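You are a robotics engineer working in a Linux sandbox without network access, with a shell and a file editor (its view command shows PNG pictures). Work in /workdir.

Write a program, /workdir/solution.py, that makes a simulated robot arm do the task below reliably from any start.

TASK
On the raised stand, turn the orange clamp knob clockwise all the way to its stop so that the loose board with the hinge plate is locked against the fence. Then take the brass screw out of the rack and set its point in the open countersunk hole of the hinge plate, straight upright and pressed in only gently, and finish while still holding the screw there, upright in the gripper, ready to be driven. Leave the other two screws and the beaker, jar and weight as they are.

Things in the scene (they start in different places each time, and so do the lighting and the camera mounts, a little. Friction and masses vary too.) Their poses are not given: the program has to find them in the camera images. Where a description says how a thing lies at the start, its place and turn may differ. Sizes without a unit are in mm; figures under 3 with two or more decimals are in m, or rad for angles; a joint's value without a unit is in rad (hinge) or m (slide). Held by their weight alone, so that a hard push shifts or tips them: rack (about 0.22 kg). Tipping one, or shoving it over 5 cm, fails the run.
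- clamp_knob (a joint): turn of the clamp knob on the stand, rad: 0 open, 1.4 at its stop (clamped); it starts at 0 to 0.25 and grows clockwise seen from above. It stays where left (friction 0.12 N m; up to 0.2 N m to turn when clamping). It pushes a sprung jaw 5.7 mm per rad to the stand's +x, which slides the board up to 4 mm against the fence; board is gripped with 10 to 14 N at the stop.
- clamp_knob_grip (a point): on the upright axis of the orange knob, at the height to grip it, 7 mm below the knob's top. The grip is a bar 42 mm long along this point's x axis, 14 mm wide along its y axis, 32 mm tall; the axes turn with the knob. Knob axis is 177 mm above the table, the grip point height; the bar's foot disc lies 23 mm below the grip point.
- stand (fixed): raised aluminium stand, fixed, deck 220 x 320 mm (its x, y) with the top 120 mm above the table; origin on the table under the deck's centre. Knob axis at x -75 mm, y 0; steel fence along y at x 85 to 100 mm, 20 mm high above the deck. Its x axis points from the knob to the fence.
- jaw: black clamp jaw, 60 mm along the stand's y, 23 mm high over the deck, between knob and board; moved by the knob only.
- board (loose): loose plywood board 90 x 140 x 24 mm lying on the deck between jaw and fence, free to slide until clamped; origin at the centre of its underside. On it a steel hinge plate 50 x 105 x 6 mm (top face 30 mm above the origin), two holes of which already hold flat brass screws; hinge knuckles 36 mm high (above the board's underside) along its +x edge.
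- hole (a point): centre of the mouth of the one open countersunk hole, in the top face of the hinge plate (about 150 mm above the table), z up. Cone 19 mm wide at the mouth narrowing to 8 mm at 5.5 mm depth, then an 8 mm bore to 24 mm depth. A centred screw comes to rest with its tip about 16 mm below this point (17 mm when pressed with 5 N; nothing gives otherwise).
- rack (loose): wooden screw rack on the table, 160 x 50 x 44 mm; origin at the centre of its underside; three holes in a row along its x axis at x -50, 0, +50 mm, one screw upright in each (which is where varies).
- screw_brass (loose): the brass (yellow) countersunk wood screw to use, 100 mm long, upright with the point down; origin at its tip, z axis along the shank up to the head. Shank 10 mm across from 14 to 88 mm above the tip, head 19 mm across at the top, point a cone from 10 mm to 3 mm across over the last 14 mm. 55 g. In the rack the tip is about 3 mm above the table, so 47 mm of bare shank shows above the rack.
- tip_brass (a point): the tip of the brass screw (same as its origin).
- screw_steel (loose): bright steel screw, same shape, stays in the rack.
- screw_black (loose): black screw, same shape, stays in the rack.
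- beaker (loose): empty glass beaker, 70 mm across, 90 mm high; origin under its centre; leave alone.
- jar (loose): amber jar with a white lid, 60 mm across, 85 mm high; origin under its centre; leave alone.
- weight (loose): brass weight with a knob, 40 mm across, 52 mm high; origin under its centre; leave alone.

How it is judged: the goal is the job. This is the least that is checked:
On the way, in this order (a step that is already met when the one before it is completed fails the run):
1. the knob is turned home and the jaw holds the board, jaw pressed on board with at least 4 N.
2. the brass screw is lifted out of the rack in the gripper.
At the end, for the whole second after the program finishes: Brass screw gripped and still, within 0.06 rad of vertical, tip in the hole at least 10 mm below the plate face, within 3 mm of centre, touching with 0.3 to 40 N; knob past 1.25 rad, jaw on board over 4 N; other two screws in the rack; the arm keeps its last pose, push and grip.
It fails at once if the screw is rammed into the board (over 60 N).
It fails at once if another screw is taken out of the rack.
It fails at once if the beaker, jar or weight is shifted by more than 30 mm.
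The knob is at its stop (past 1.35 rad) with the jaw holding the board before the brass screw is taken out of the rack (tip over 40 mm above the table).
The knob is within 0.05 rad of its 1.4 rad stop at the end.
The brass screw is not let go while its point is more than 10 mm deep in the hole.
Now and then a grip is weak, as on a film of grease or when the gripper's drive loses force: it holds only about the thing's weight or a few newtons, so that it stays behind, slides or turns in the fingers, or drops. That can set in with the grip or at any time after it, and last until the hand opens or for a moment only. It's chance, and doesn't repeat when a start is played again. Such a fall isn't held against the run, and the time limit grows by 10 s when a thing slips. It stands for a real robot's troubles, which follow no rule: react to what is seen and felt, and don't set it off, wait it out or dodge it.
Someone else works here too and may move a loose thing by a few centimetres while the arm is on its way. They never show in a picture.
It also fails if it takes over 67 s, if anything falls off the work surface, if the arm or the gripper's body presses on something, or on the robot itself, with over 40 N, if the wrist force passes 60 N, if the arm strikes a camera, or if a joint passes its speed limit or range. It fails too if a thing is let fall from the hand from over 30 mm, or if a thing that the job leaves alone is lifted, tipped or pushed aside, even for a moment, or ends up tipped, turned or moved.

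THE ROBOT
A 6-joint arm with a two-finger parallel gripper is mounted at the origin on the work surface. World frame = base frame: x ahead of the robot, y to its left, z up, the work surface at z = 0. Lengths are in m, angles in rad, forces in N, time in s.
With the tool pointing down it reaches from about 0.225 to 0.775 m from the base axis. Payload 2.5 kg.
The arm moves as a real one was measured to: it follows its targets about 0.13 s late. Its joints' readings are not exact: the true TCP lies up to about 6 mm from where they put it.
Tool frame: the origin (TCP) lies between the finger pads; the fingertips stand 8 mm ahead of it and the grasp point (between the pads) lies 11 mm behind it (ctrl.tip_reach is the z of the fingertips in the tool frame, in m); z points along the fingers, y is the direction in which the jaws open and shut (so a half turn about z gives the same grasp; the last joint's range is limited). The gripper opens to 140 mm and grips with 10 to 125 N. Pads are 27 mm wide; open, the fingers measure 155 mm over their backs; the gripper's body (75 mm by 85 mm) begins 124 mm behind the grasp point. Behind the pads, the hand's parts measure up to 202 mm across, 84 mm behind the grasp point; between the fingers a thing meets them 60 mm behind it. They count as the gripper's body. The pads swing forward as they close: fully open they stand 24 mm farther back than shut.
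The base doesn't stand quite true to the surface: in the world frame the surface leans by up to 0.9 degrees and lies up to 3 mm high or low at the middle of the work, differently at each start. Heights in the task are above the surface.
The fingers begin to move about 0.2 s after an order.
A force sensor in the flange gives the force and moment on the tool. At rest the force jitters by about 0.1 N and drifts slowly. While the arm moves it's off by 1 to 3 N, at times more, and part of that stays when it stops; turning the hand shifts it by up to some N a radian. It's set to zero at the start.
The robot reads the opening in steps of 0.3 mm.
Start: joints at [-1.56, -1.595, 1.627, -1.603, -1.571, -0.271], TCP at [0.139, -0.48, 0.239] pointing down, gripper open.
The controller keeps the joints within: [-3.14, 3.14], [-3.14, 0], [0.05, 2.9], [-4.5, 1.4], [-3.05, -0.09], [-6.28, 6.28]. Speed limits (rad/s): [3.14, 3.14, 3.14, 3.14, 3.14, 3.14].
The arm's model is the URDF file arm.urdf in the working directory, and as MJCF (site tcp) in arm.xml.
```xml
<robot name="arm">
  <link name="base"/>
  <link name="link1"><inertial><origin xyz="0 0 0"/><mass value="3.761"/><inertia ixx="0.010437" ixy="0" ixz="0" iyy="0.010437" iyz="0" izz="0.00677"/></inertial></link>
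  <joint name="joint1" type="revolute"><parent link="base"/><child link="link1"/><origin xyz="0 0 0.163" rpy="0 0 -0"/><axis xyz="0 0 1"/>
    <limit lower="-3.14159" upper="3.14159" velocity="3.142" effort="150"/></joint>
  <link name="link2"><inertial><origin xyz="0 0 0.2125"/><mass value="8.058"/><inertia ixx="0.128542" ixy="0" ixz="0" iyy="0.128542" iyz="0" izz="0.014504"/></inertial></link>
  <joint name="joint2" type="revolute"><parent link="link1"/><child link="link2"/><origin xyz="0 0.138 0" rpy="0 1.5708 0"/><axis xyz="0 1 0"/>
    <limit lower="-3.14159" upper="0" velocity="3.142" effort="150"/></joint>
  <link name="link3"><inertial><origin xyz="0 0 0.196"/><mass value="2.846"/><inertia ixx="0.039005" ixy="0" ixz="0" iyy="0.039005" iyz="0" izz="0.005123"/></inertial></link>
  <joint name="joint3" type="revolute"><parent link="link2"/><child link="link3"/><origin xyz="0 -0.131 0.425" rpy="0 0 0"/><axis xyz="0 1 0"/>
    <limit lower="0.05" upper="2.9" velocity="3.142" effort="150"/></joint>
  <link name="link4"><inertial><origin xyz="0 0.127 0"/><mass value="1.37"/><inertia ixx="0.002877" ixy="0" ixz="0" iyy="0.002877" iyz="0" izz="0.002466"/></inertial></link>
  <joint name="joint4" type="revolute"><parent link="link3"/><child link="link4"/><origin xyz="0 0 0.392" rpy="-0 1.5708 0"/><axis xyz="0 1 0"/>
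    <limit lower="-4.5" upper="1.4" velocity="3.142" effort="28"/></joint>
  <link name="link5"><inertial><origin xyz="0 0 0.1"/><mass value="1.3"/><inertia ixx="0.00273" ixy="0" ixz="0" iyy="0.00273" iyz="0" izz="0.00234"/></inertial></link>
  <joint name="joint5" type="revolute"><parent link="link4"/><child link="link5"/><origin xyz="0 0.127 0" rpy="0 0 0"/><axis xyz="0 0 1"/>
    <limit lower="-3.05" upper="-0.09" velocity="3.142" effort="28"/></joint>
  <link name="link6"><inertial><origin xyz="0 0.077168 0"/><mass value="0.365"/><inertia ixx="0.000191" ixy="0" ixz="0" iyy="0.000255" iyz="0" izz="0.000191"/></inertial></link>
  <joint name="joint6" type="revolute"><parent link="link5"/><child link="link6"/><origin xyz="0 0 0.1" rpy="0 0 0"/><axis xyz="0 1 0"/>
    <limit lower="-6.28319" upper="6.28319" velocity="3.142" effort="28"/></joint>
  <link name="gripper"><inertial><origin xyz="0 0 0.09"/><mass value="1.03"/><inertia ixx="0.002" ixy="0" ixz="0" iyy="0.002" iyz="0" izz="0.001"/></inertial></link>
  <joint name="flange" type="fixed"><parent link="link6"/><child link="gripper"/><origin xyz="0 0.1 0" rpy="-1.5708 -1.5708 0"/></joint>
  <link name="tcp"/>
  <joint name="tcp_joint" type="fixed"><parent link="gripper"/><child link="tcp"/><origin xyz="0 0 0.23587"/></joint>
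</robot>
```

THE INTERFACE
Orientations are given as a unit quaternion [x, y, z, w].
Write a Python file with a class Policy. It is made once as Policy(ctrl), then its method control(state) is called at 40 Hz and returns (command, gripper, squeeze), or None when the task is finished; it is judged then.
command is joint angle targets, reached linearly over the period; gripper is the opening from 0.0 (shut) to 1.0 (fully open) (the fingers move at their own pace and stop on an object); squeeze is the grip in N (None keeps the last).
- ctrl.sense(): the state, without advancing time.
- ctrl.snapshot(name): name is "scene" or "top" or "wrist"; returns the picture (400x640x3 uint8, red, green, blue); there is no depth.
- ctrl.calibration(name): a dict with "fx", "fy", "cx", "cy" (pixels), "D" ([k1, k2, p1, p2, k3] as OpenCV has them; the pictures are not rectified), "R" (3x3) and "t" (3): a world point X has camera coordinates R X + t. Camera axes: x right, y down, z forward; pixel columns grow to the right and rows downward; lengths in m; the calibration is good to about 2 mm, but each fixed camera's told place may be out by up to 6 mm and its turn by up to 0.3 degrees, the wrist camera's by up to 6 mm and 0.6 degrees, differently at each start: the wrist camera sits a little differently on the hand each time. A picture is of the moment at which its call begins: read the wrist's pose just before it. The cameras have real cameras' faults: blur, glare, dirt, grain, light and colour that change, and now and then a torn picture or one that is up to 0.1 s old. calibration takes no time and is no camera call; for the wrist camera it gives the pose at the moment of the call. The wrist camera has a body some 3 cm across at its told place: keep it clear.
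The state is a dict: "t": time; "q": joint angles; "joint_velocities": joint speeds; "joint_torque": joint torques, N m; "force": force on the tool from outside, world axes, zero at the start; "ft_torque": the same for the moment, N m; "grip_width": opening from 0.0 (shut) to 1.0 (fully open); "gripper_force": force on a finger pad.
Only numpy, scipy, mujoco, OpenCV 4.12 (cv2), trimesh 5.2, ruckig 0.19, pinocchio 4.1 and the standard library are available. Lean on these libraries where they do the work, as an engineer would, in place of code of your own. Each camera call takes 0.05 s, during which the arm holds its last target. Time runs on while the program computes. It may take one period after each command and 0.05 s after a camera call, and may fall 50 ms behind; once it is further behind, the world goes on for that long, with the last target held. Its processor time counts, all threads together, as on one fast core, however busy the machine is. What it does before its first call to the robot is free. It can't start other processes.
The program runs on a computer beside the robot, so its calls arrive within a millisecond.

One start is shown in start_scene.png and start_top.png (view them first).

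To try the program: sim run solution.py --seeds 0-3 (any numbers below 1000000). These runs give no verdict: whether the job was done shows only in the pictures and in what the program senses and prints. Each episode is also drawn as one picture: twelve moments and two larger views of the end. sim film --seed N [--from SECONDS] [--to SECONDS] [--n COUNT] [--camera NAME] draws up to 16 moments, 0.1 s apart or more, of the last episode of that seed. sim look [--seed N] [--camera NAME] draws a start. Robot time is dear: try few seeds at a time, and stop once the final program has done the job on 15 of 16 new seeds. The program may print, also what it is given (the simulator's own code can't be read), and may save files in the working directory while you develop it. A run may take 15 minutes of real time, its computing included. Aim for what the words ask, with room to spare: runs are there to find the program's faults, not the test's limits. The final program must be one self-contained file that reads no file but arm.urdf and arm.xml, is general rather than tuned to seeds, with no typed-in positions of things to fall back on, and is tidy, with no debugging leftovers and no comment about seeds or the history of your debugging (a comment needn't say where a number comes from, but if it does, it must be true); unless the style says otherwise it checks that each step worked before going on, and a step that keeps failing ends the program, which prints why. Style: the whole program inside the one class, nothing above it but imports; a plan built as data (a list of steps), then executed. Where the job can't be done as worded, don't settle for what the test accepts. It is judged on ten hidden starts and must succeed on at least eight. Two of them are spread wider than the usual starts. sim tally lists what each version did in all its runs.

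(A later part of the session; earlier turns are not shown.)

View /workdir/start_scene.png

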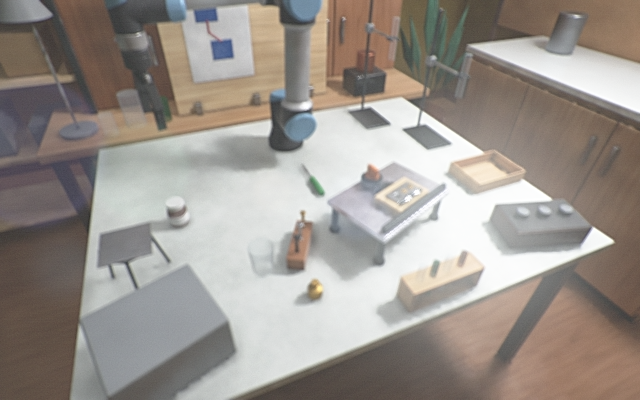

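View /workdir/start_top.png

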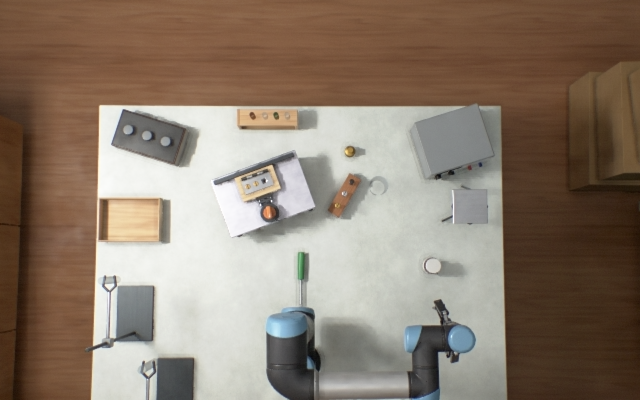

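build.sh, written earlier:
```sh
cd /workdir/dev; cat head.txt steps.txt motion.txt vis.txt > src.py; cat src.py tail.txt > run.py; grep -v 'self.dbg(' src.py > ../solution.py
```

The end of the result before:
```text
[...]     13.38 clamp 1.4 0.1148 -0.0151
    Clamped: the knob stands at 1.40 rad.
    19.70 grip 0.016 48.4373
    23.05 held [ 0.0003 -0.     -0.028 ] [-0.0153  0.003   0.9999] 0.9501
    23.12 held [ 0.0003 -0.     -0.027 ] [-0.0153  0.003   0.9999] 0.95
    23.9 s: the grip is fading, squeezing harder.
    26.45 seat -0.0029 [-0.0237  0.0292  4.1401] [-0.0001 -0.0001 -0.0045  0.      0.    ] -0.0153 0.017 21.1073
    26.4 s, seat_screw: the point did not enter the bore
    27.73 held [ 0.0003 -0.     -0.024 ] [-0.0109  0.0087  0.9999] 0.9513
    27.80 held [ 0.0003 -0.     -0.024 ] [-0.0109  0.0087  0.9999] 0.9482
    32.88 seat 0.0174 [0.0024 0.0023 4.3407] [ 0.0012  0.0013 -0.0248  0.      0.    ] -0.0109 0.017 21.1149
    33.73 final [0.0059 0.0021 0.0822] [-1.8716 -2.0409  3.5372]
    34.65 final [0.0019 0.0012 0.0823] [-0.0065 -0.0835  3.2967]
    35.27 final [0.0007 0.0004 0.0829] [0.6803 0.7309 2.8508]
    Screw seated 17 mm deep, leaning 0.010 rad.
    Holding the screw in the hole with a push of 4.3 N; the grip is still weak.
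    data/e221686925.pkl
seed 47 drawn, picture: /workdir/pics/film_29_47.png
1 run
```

```bash
cd /workdir; python dev/log.py data/e221686925.pkl 19.4 28 8 | cut -d'|' -f1,3,4; python dev/log.py data/e220355022.pkl 16.1 16.7 1 | cut -d'|' -f1,4
cat > dev/t9.py <<'E'
from lib import *
import re
for f in files():
    L,P,lines=load(f);W=[c for c in P if c['name']=='wrist']
    print(f[6:15],'rack moved %.0f'%(1e3*np.linalg.norm((W[0]['rack']-W[-1]['rack'])[:2]-(W[0]['knob']-W[-1]['knob'])[:2])),'board %.0f'%(1e3*np.linalg.norm((W[0]['board']-W[-1]['board'])[:2]-(W[0]['knob']-W[-1]['knob'])[:2])))
E
python dev/t9.py
```

```text
19.40 cmd 557.6 -272.1 65.0 0.362 | F 3.34 3.19 0.06 M 0.127 -0.159 0.122 | w 40.0 g 0.0 q6 -1.034
19.60 cmd 557.6 -272.1 65.0 0.362 | F 3.43 3.46 0.05 M 0.123 -0.140 0.120 | w 16.0 g 48.4 q6 -1.034
19.80 cmd 557.6 -272.1 66.7 0.362 | F 3.26 3.14 -0.61 M 0.102 -0.171 0.113 | w 16.0 g 48.4 q6 -1.034
20.00 cmd 557.6 -272.1 83.3 0.362 | F 4.10 2.98 -1.25 M 0.151 -0.138 0.118 | w 16.0 g 48.4 q6 -1.034
20.20 cmd 557.6 -272.1 85.0 0.362 | F 3.72 3.09 -0.70 M 0.132 -0.147 0.132 | w 16.0 g 48.4 q6 -1.034
20.40 cmd 557.6 -272.1 85.0 0.362 | F 3.65 2.96 -1.14 M 0.135 -0.175 0.127 | w 16.0 g 48.4 q6 -1.034
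20.70 cmd 557.6 -272.1 93.2 0.362 | F 3.97 2.72 -2.11 M 0.120 -0.169 0.123 | w 16.0 g 48.4 q6 -1.034
20.90 cmd 557.6 -272.1 137.5 0.362 | F 4.26 2.25 -0.73 M 0.120 -0.126 0.108 | w 16.0 g 48.4 q6 -1.034
21.10 cmd 557.6 -272.1 197.5 0.362 | F 1.69 3.07 -0.26 M 0.142 -0.139 0.112 | w 16.0 g 48.4 q6 -1.034
21.30 cmd 557.6 -272.1 254.3 0.362 | F 2.10 3.11 -0.57 M 0.148 -0.132 0.128 | w 16.0 g 48.4 q6 -1.034
21.50 cmd 557.6 -272.1 279.3 0.362 | F 3.18 3.05 -0.86 M 0.168 -0.121 0.114 | w 16.0 g 48.4 q6 -1.034
21.70 cmd 558.5 -268.9 280.0 0.350 | F 3.25 2.66 -1.06 M 0.087 -0.114 0.129 | w 16.0 g 48.4 q6 -1.032
21.90 cmd 569.1 -233.9 280.0 0.225 | F 2.78 1.38 -1.36 M -0.107 -0.078 0.111 | w 16.0 g 48.4 q6 -0.953
22.10 cmd 591.6 -159.0 280.0 -0.043 | F 2.83 -0.90 -0.35 M -0.113 -0.076 0.110 | w 16.0 g 48.4 q6 -0.681
22.30 cmd 619.4 -66.6 280.0 -0.375 | F 3.64 2.40 -0.31 M 0.074 -0.143 0.093 | w 16.0 g 48.4 q6 -0.225
22.50 cmd 637.3 -7.3 280.0 -0.587 | F 3.11 2.97 -1.60 M 0.231 -0.158 0.046 | w 16.0 g 48.4 q6 0.194
22.70 cmd 643.2 12.3 280.0 -0.657 | F 2.04 2.17 -1.57 M 0.247 -0.162 0.050 | w 16.0 g 48.4 q6 0.417
22.90 cmd 643.2 12.5 280.0 -0.658 | F 1.67 0.70 -1.19 M 0.045 -0.098 0.039 | w 16.0 g 48.4 q6 0.465
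23.20 cmd 643.2 12.5 280.0 -0.658 | F 1.91 0.59 -1.05 M 0.022 -0.076 0.044 | w 16.0 g 48.4 q6 0.468
23.40 cmd 643.2 12.5 280.0 -0.658 | F 1.88 0.49 -0.98 M 0.037 -0.086 0.042 | w 16.0 g 48.4 q6 0.468
23.70 cmd 642.4 12.7 278.3 -0.658 | F 1.98 0.36 -0.87 M 0.026 -0.090 0.031 | w 16.0 g 48.4 q6 0.468
23.90 cmd 632.7 15.8 260.0 -0.658 | F 2.90 0.59 -0.27 M 0.004 -0.111 0.062 | w 16.6 g 33.2 q6 0.469
24.10 cmd 622.2 19.1 240.0 -0.658 | F 2.72 0.52 -0.08 M 0.021 -0.093 0.046 | w 17.0 g 20.8 q6 0.471
24.30 cmd 612.1 22.3 220.9 -0.658 | F 2.67 1.16 -0.96 M 0.035 -0.105 0.071 | w 17.0 g 20.8 q6 0.473
24.50 cmd 610.7 22.8 218.1 -0.658 | F 1.84 0.80 -0.79 M 0.037 -0.070 0.065 | w 17.0 g 20.8 q6 0.474
24.70 cmd 610.7 22.8 218.1 -0.658 | F 2.46 0.79 -0.43 M 0.038 -0.102 0.052 | w 17.0 g 20.8 q6 0.474
24.90 cmd 610.7 22.8 217.2 -0.658 | F 2.25 1.00 -0.45 M 0.043 -0.105 0.048 | w 17.0 g 20.8 q6 0.474
25.10 cmd 610.6 22.8 214.8 -0.658 | F 2.38 0.87 -0.51 M 0.027 -0.108 0.043 | w 17.0 g 20.8 q6 0.474
25.30 cmd 610.6 22.8 212.6 -0.658 | F 2.05 0.56 5.04 M 0.020 -0.102 0.048 | w 17.0 g 21.2 q6 0.474
25.50 cmd 610.6 22.8 212.9 -0.658 | F 2.10 0.88 7.73 M 0.005 -0.099 0.063 | w 17.0 g 21.4 q6 0.474
25.70 cmd 610.6 22.7 213.3 -0.658 | F 2.49 0.90 5.85 M 0.016 -0.097 0.041 | w 17.0 g 21.3 q6 0.474
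25.90 cmd 610.6 22.7 213.5 -0.658 | F 2.24 0.87 4.63 M 0.033 -0.089 0.056 | w 17.0 g 21.2 q6 0.474
26.10 cmd 610.6 22.7 213.6 -0.658 | F 2.26 0.94 4.04 M 0.016 -0.079 0.050 | w 17.0 g 21.1 q6 0.474
26.30 cmd 610.6 22.7 213.6 -0.658 | F 2.27 0.98 3.48 M 0.031 -0.079 0.041 | w 17.0 g 21.1 q6 0.474
26.50 cmd 610.6 22.7 213.8 -0.658 | F 2.22 0.93 3.64 M 0.023 -0.106 0.046 | w 17.0 g 21.1 q6 0.474
26.70 cmd 610.6 22.7 234.0 -0.658 | F 2.05 1.10 -2.15 M 0.061 -0.081 0.030 | w 17.0 g 20.8 q6 0.474
26.90 cmd 610.6 22.7 271.8 -0.658 | F 2.53 -0.71 -2.19 M 0.042 -0.102 0.045 | w 17.0 g 20.8 q6 0.474
27.10 cmd 610.6 22.7 280.0 -0.658 | F 2.43 1.36 -0.18 M 0.041 -0.097 0.048 | w 17.0 g 20.8 q6 0.474
27.30 cmd 620.7 14.4 280.0 -0.668 | F 1.90 1.81 -0.73 M 0.113 -0.013 0.044 | w 17.0 g 20.8 q6 0.474
27.50 cmd 623.6 12.1 280.0 -0.671 | F 2.14 0.62 -0.68 M -0.018 -0.150 0.037 | w 17.0 g 20.8 q6 0.474
27.70 cmd 623.6 12.1 280.0 -0.671 | F 1.91 0.85 -0.96 M 0.057 -0.087 0.038 | w 17.0 g 20.8 q6 0.474
28.00 cmd 623.6 12.1 280.0 -0.671 | F 1.73 0.85 -1.05 M 0.048 -0.072 0.037 | w 17.0 g 20.8 q6 0.474
16.10 cmd 501.5 -348.4 76.3 -1.733 | w 40.0 g 0.0 q6 0.904
16.12 cmd 501.5 -348.4 76.3 -1.733 | w 35.8 g 0.0 q6 0.904
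16.15 cmd 501.5 -348.4 76.3 -1.733 | w 30.1 g 0.0 q6 0.904
16.18 cmd 501.5 -348.4 76.3 -1.733 | w 24.0 g 0.0 q6 0.904
16.20 cmd 501.5 -348.4 76.3 -1.733 | w 17.9 g 8.6 q6 0.904
16.23 cmd 501.5 -348.4 76.3 -1.733 | w 15.7 g 48.6 q6 0.904
16.25 cmd 501.5 -348.4 76.3 -1.733 | w 15.7 g 48.6 q6 0.904
16.27 cmd 501.5 -348.4 76.3 -1.733 | w 15.7 g 48.6 q6 0.904
16.30 cmd 501.5 -348.4 76.3 -1.733 | w 15.7 g 48.6 q6 0.904
16.32 cmd 501.5 -348.4 76.3 -1.733 | w 15.7 g 48.6 q6 0.904
16.35 cmd 501.5 -348.4 76.3 -1.733 | w 15.7 g 48.6 q6 0.904
16.38 cmd 501.5 -348.4 76.3 -1.733 | w 15.7 g 48.6 q6 0.904
16.40 cmd 501.5 -348.4 76.3 -1.733 | w 15.7 g 48.6 q6 0.904
16.43 cmd 501.5 -348.4 76.3 -1.733 | w 15.7 g 48.6 q6 0.904
16.45 cmd 501.5 -348.4 76.5 -1.733 | w 15.7 g 48.6 q6 0.904
16.48 cmd 501.5 -348.4 77.0 -1.733 | w 16.3 g 30.4 q6 0.904
16.50 cmd 501.5 -348.4 78.0 -1.733 | w 16.6 g 24.8 q6 0.904
16.52 cmd 501.5 -348.4 79.5 -1.733 | w 17.0 g 22.9 q6 0.904
16.55 cmd 501.5 -348.4 81.5 -1.733 | w 17.0 g 22.2 q6 0.904
16.57 cmd 501.5 -348.4 83.8 -1.733 | w 17.0 g 21.9 q6 0.904
16.60 cmd 501.5 -348.4 86.3 -1.733 | w 17.0 g 21.8 q6 0.904
16.62 cmd 501.5 -348.4 88.8 -1.733 | w 17.0 g 21.8 q6 0.904
16.65 cmd 501.5 -348.4 91.1 -1.733 | w 17.0 g 21.8 q6 0.904
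16.68 cmd 501.5 -348.4 93.1 -1.733 | w 17.0 g 21.7 q6 0.904
16.70 cmd 501.5 -348.4 94.6 -1.733 | w 17.0 g 21.7 q6 0.904
218868577 rack moved 3 board 1
218868827 rack moved 1 board 6
218881243 rack moved 2 board 5
218884901 rack moved 3 board 3
219429156 rack moved 6 board 5
219444785 rack moved 2 board 10
219516621 rack moved 7 board 4
219516734 rack moved 5 board 3
220062302 rack moved 5 board 9
220085073 rack moved 5 board 9
220305441 rack moved 4 board 4
220330177 rack moved 1 board 4
220355022 rack moved 7 board 8
220447439 rack moved 2 board 7
220487294 rack moved 4 board 2
220539636 rack moved 4 board 3
220948893 rack moved 3 board 4
221155834 rack moved 3 board 2
221160717 rack moved 8 board 1
221168559 rack moved 5 board 3
221171278 rack moved 9 board 5
221347526 rack moved 7 board 8
221358218 rack moved 4 board 2
221367615 rack moved 9 board 4
221686925 rack moved 7 board 7
```

```bash
cd /workdir; PYTHONPATH=dev python - <<'E'
from ed import *
h,s,m,v=rd()
v=sub(v,"        grey = pixels[(np.ptp(pixels, axis=1) < 0.33 * level) & (level > 0.7 * np.median(level)) & (level < 250)]\n","        well_lit = (0.7 * np.median(level) < level) & (level < 250)\n        grey = pixels[well_lit & (np.ptp(pixels, axis=1) < 0.33 * level)]\n")
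v=sub(v,"            board, board_score = self.best_match(grid[near], boards[:, near[0], near[1]] * (beside > 0), angles)\n","            allowed = boards[:, near[0], near[1]] * (beside > 0)\n            board, board_score = self.best_match(grid[near], allowed, angles)\n")
v=sub(v,"        pose, share = self.fit_outline(view, outline, rough, self.RED, [0, 1, 2, 3] if in_full_view else [0, 1, 3])\n","        free = [0, 1, 2, 3] if in_full_view else [0, 1, 3]\n        pose, share = self.fit_outline(view, outline, rough, self.RED, free)\n")
v=sub(v,"self.YELLOW, self.head_pattern, 0.016)","self.YELLOW,\n                                      self.head_pattern, 0.016)")
v=sub(v,"            a, b = (np.log(self.sample(view, points + d * directions @ rotation.T) + 20) for d in (-5e-4, 5e-4))\n","            shift = 0.0005 * directions @ rotation.T\n            a, b = (np.log(self.sample(view, at) + 20) for at in (points - shift, points + shift))\n")
v=sub(v,"def see_held_head(self, view):","def see_held_head(self, view, most_rise=0.016):")
v=sub(v,"        ys, zs = np.arange(-0.004, 0.0041, 0.0005), np.arange(-0.046, 0.011, 0.001)\n","        ys = np.linspace(-0.004, 0.004, 17)\n        zs = np.arange(self.held[0, 2] - most_rise, self.ctrl.tip_reach + 0.003, 0.001)\n")
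v=sub(v,'''"""The held screw's head relative to the mouth of the hole, or None."""
        head, board = self.see_held_head(view), self.see_board(view)''','''"""The held screw's head relative to the mouth of the hole, or None."""
        head, board = self.see_held_head(view, most_rise=0.026), self.see_board(view)''')
s=sub(s,'''            if depth < 0.010:
''','''            if depth < 0.010:
                self.held[:, 2] -= self.tip_depth() - depth     # it has slid up in the fingers
''')
m=sub(m,"speed=0.5, turn_speed=1.8, guard","speed=0.5, guard");m=sub(m,"[turn_speed, 1.0]","[1.8, 1.0]")
wr(h,s,m,v)
E
sh dev/build.sh
cat > dev/inj.txt <<'E'

Mid = Policy
class Policy(Mid):
    weak = False
    def grip_screw(self):
        if self.attempt == 0: self.screw[:2] += [0.025, -0.02]; self.rack[:2] += [0.025, -0.02]
        yield from super().grip_screw()
    def lift_screw(self):
        self.weak = self.attempt == 0
        yield from super().lift_screw()
    def check_push(self):
        yield from super().check_push()
        for o, f in ((0, 80), (0.004, 80), (0, 80)):
            yield from self.set_fingers(o, f); yield from self.wait(0.2)
            self.dbg('squeeze', o, f, self.width(), self.state['gripper_force'], self.tip_force())
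    def control(self, st):
        if self.opening > 0: self.weak = False
        return super().control(dict(st, gripper_force=21.0) if self.weak else st)
E
cat dev/run.py dev/inj.txt > dev/inj.py; sim run dev/inj.py --seeds 48 | grep -vE ' (board|knob|rack|head|heldhead|bench|mount) \['
```

```text
seed 48: ran (38.48 s, 0.28 s of it while the program computed)
  peaks (forces smoothed over 0.04 s; joint_speed as a share of its limit): {'wrist_N': 4.41, 'joint_speed': 0.57}
  printed:
    0.00 >> survey_bench
    0.00 >> locate_stand
    3.74 >> grip_knob
    6.17 grip 0.0125 31.0363
    6.17 >> turn_knob
    8.14 stop 1.4387 [ 3.1061 -0.7168 -1.161   0.4414 -0.9194  0.5947] 0.0125 31.9164
    8.74 >> check_clamp
    10.34 clamp 1.41 0.1158 0.0273
    Clamped: the knob stands at 1.41 rad.
    10.34 >> locate_screw
    12.00 >> grip_screw
    13.8 s, grip_screw: the brass screw is not under the hand
    13.80 >> locate_screw
    15.70 >> grip_screw
    19.77 grip 0.016 48.5018
    19.77 >> lift_screw
    19.8 s: the grip is fading, squeezing harder.
    21.8 s, lift_screw: the grip is weak
    21.82 >> grip_screw
    25.15 grip 0.016 48.4985
    25.15 >> lift_screw
    27.02 >> carry_screw
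    29.05 held [-0.0004 -0.     -0.029 ] [0.0066 0.0023 1.    ] 0.934
    29.12 held [-0.0004 -0.     -0.029 ] [0.0066 0.0023 1.    ] 0.9331
    29.55 >> seat_screw
    34.45 seat 0.0184 [-0.0807  0.0111  4.3756] [-0.0014  0.0025 -0.0258  0.      0.    ] 0.0066 0.016 48.9346
    34.45 >> check_upright
    34.83 final [-0.0012  0.0015  0.0807] [-0.0742  0.0124  4.2493]
    Screw seated 19 mm deep, leaning 0.024 rad.
    34.83 >> check_push
    Holding the screw in the hole with a push of 3.9 N; the grip is firm.
    35.98 squeeze 0.0 80.0 0.015 77.6721 [-0.1192  0.0746  4.1523]
    36.58 squeeze 0.004 80.0 0.015 77.6742 [-0.1274  0.0613  4.0468]
    37.17 squeeze 0.0 80.0 0.015 77.6774 [-0.1227  0.0573  4.1948]
    data/e221987969.pkl
seed 48 drawn, picture: /workdir/pics/film_30_48.png
1 run
```

```bash
cd /workdir; grep -nciE 'dbg|seed|pickle' solution.py; awk 'length>110' solution.py; md5sum solution.py; for r in 1000-1003 1004-1007; do sim run solution.py --seeds $r | grep -v printed; done
```

```text
0
0101ac8a2dc68e5c0e4d94cf38ee2a55  solution.py
seed 1000: ran (27.01 s, 0.56 s of it while the program computed)
  peaks (forces smoothed over 0.04 s; joint_speed as a share of its limit): {'wrist_N': 4.29, 'joint_speed': 0.58}
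    Clamped: the knob stands at 1.40 rad.
    Screw seated 15 mm deep, leaning 0.008 rad.
    Holding the screw in the hole with a push of 4.1 N; the grip is firm.
seed 1001: ran (27.77 s, 0.24 s of it while the program computed)
  peaks (forces smoothed over 0.04 s; joint_speed as a share of its limit): {'wrist_N': 4.67, 'joint_speed': 0.57}
    Clamped: the knob stands at 1.38 rad.
    Screw seated 17 mm deep, leaning 0.013 rad.
    Holding the screw in the hole with a push of 4.0 N; the grip is firm.
seed 1002: ran (27.07 s, 0.17 s of it while the program computed)
  peaks (forces smoothed over 0.04 s; joint_speed as a share of its limit): {'wrist_N': 6.21, 'joint_speed': 0.7}
    Clamped: the knob stands at 1.40 rad.
    Screw seated 17 mm deep, leaning 0.010 rad.
    Holding the screw in the hole with a push of 4.1 N; the grip is firm.
seed 1003: ran (27.92 s, 0.4 s of it while the program computed)
  peaks (forces smoothed over 0.04 s; joint_speed as a share of its limit): {'wrist_N': 4.7, 'joint_speed': 0.57}
    Clamped: the knob stands at 1.41 rad.
    Screw seated 18 mm deep, leaning 0.020 rad.
    Holding the screw in the hole with a push of 4.1 N; the grip is firm.
seed 1000 drawn, picture: /workdir/pics/film_34_1000.png
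seed 1001 drawn, picture: /workdir/pics/film_34_1001.png
seed 1002 drawn, picture: /workdir/pics/film_34_1002.png
seed 1003 drawn, picture: /workdir/pics/film_34_1003.png
4 run
seed 1004: ran (27.44 s, 0.39 s of it while the program computed)
  peaks (forces smoothed over 0.04 s; joint_speed as a share of its limit): {'wrist_N': 14.54, 'joint_speed': 0.57}
    Clamped: the knob stands at 1.40 rad.
    Screw seated 19 mm deep, leaning 0.024 rad.
    Holding the screw in the hole with a push of 4.1 N; the grip is firm.
seed 1005: ran (28.79 s, 0.34 s of it while the program computed)
  peaks (forces smoothed over 0.04 s; joint_speed as a share of its limit): {'wrist_N': 5.31, 'joint_speed': 0.57}
    Clamped: the knob stands at 1.40 rad.
    20.1 s: the grip is fading, squeezing harder.
    Screw seated 15 mm deep, leaning 0.010 rad.
    Holding the screw in the hole with a push of 4.0 N; the grip is firm.
seed 1006: ran (32.32 s, 0.29 s of it while the program computed)
  peaks (forces smoothed over 0.04 s; joint_speed as a share of its limit): {'wrist_N': 7.8, 'joint_speed': 0.7}
    Clamped: the knob stands at 1.38 rad.
    16.5 s: the grip is fading, squeezing harder.
    18.5 s, lift_screw: the grip is weak
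    Screw seated 17 mm deep, leaning 0.012 rad.
    Holding the screw in the hole with a push of 4.2 N; the grip is firm.
seed 1007: ran (31.25 s, 0.38 s of it while the program computed)
  peaks (forces smoothed over 0.04 s; joint_speed as a share of its limit): {'wrist_N': 6.09, 'joint_speed': 0.67}
    8.7 s, turn_knob: the knob's stop was not felt (hand turned to 1.23 rad)
    Clamped: the knob stands at 1.42 rad.
    Screw seated 19 mm deep, leaning 0.002 rad.
    Holding the screw in the hole with a push of 4.1 N; the grip is firm.
seed 1004 drawn, picture: /workdir/pics/film_38_1004.png
seed 1005 drawn, picture: /workdir/pics/film_38_1005.png
seed 1006 drawn, picture: /workdir/pics/film_38_1006.png
seed 1007 drawn, picture: /workdir/pics/film_38_1007.png
4 run
```

```bash
cd /workdir; for r in 1008-1011 1012-1015; do sim run solution.py --seeds $r | grep -vE 'printed|drawn'; done; sim tally
python - <<'E'
import cv2,glob,numpy as np
for n,rng in (('m',range(1000,1008)),('m2',range(1008,1016))):
    I=[cv2.resize(cv2.imread(glob.glob(f'pics/film_*_{s}.png')[0])[675:],None,fx=.8,fy=.8) for s in rng]
    cv2.imwrite(n+'.png',np.vstack([np.hstack(I[k:k+2]) for k in range(0,8,2)]))
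E
```

View /workdir/m.png

View /workdir/m2.png

```text
seed 1008: ran (27.61 s, 0.33 s of it while the program computed)
  peaks (forces smoothed over 0.04 s; joint_speed as a share of its limit): {'wrist_N': 5.3, 'joint_speed': 0.57}
    Clamped: the knob stands at 1.40 rad.
    Screw seated 17 mm deep, leaning 0.018 rad.
    Holding the screw in the hole with a push of 4.1 N; the grip is firm.
seed 1009: ran (27.4 s, 0.12 s of it while the program computed)
  peaks (forces smoothed over 0.04 s; joint_speed as a share of its limit): {'wrist_N': 8.07, 'joint_speed': 0.57}
    Clamped: the knob stands at 1.40 rad.
    Screw seated 18 mm deep, leaning 0.012 rad.
    Holding the screw in the hole with a push of 4.1 N; the grip is firm.
seed 1010: ran (27.57 s, 0.38 s of it while the program computed)
  peaks (forces smoothed over 0.04 s; joint_speed as a share of its limit): {'wrist_N': 3.88, 'joint_speed': 0.57}
    Clamped: the knob stands at 1.40 rad.
    Screw seated 16 mm deep, leaning 0.015 rad.
    Holding the screw in the hole with a push of 4.1 N; the grip is firm.
seed 1011: ran (27.75 s, 0.38 s of it while the program computed)
  peaks (forces smoothed over 0.04 s; joint_speed as a share of its limit): {'wrist_N': 6.41, 'joint_speed': 0.67}
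    Clamped: the knob stands at 1.40 rad.
    Screw seated 18 mm deep, leaning 0.015 rad.
    Holding the screw in the hole with a push of 4.1 N; the grip is firm.
4 run
seed 1012: ran (27.73 s, 0.38 s of it while the program computed)
  peaks (forces smoothed over 0.04 s; joint_speed as a share of its limit): {'wrist_N': 5.48, 'joint_speed': 0.59}
    Clamped: the knob stands at 1.40 rad.
    Screw seated 16 mm deep, leaning 0.008 rad.
    Holding the screw in the hole with a push of 4.1 N; the grip is firm.
seed 1013: ran (29.54 s, 0.19 s of it while the program computed)
  peaks (forces smoothed over 0.04 s; joint_speed as a share of its limit): {'wrist_N': 3.84, 'joint_speed': 0.57}
    Clamped: the knob stands at 1.41 rad.
    20.7 s, carry_screw: the board was not seen
    The seated screw's head is not in sight; its lean is not checked by eye.
    Holding the screw in the hole with a push of 4.0 N; the grip is firm.
seed 1014: ran (27.72 s, 0.5 s of it while the program computed)
  peaks (forces smoothed over 0.04 s; joint_speed as a share of its limit): {'wrist_N': 7.25, 'joint_speed': 0.57}
    Clamped: the knob stands at 1.41 rad.
    Screw seated 17 mm deep, leaning 0.002 rad.
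    Holding the screw in the hole with a push of 3.9 N; the grip is firm.
seed 1015: ran (26.31 s, 0.33 s of it while the program computed)
  peaks (forces smoothed over 0.04 s; joint_speed as a share of its limit): {'wrist_N': 5.77, 'joint_speed': 0.64}
    Clamped: the knob stands at 1.39 rad.
    Screw seated 16 mm deep, leaning 0.016 rad.
    Holding the screw in the hole with a push of 4.1 N; the grip is firm.
4 run
version 1, dev/p0.py: 1 runs, on seeds 0; peak wrist force 0 N, highest fall 0 mm, largest shift of a thing to be left alone 0 mm
version 2, dev/e1.py: 2 runs, on seeds 0-1; peak wrist force 2 N, highest fall 0 mm, largest shift of a thing to be left alone 0 mm
version 3, dev/run.py: 1 runs, on seeds 2; peak wrist force 7 N, highest fall 0 mm, largest shift of a thing to be left alone 0 mm
version 4, dev/run.py: 4 runs, on seeds 8-11; peak wrist force 15 N, highest fall 0 mm, largest shift of a thing to be left alone 0 mm
version 5, dev/drop.py: 4 runs, on seeds 12-15; peak wrist force 34 N, highest fall 187 mm, largest shift of a thing to be left alone 0 mm
version 6, dev/drop.py: 2 runs, on seeds 19-20; peak wrist force 20 N, highest fall 101 mm, largest shift of a thing to be left alone 0 mm
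version 7, dev/run.py: 6 runs, on seeds 28-33; peak wrist force 8 N, highest fall 0 mm, largest shift of a thing to be left alone 0 mm
version 8, dev/run.py: 8 runs, on seeds 28,40-46; peak wrist force 11 N, highest fall 0 mm, largest shift of a thing to be left alone 0 mm
version 9, dev/inj.py: 1 runs, on seeds 47; peak wrist force 16 N, highest fall 0 mm, largest shift of a thing to be left alone 0 mm
version 10, dev/inj.py: 1 runs, on seeds 48; peak wrist force 4 N, highest fall 0 mm, largest shift of a thing to be left alone 0 mm
version 11, solution.py as it stands: 16 runs, on seeds 1000-1015; peak wrist force 14 N, highest fall 0 mm, largest shift of a thing to be left alone 0 mm
```

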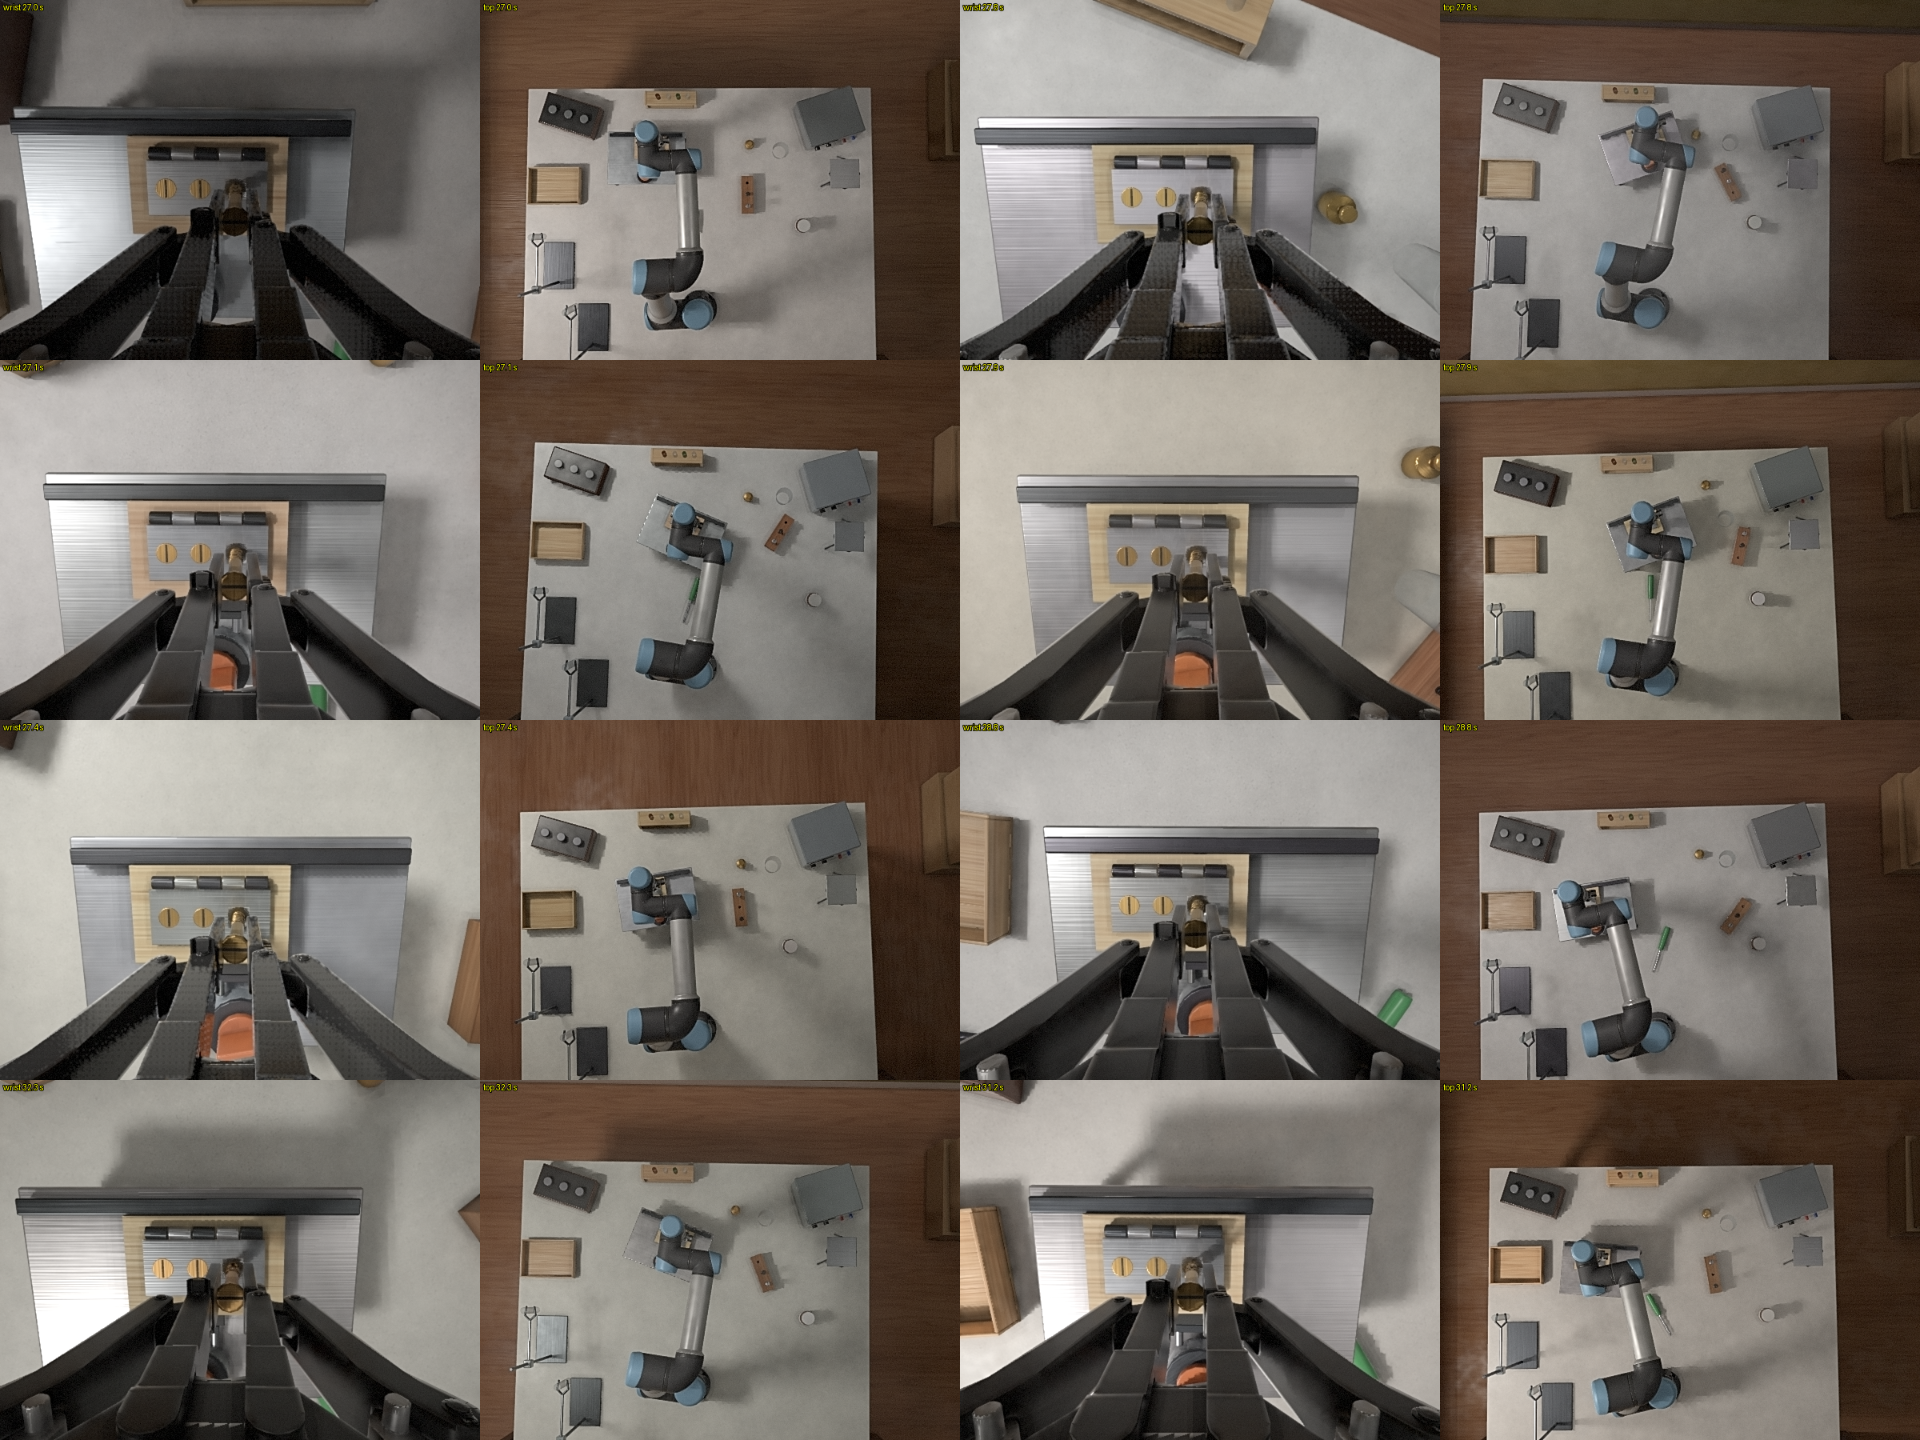

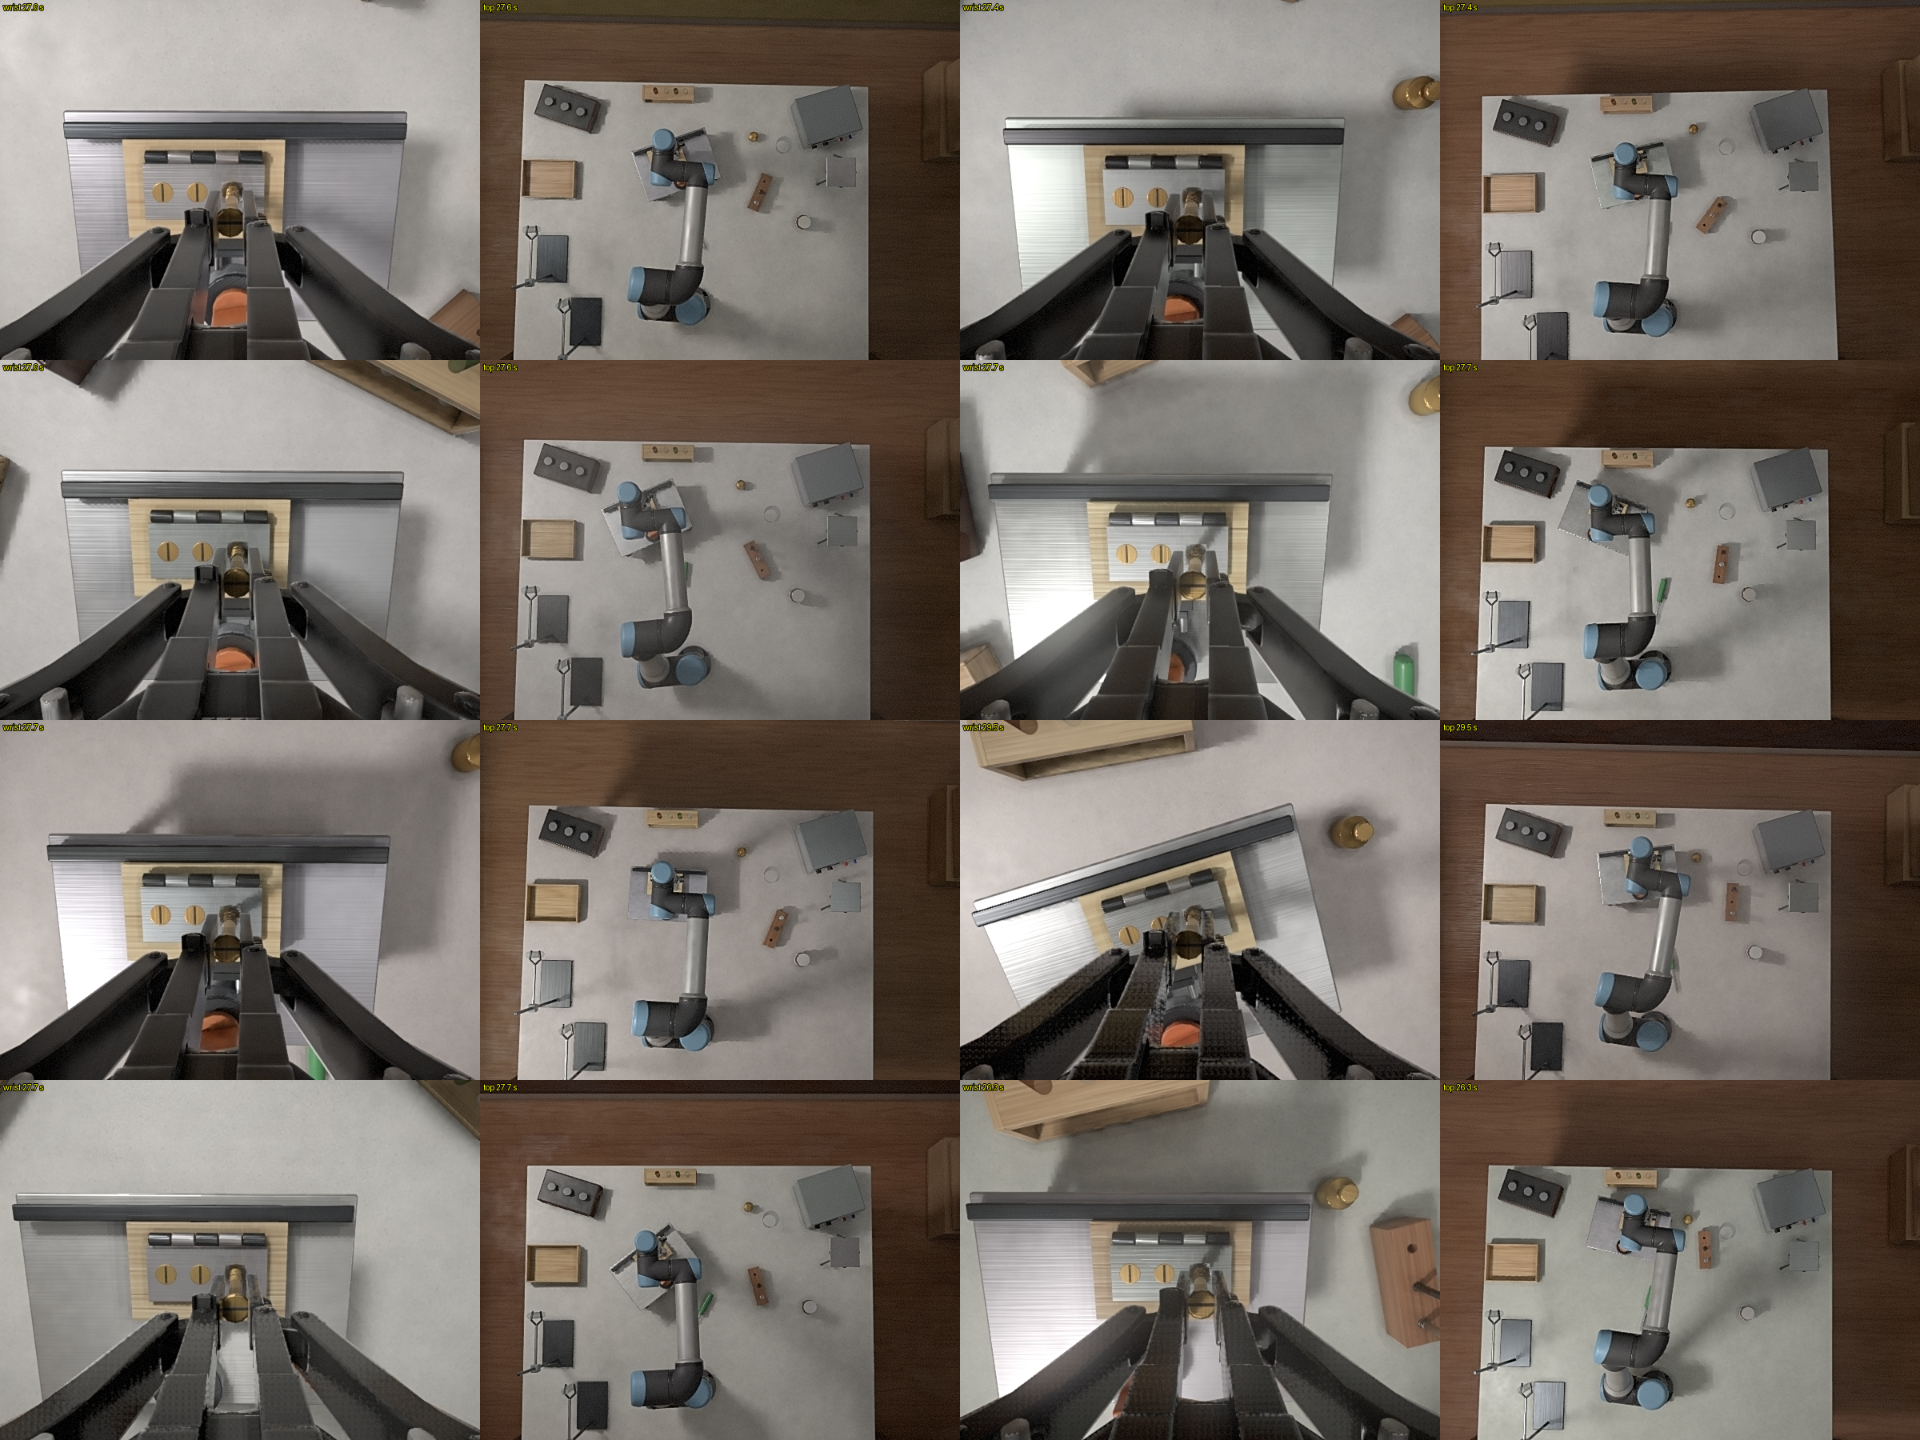

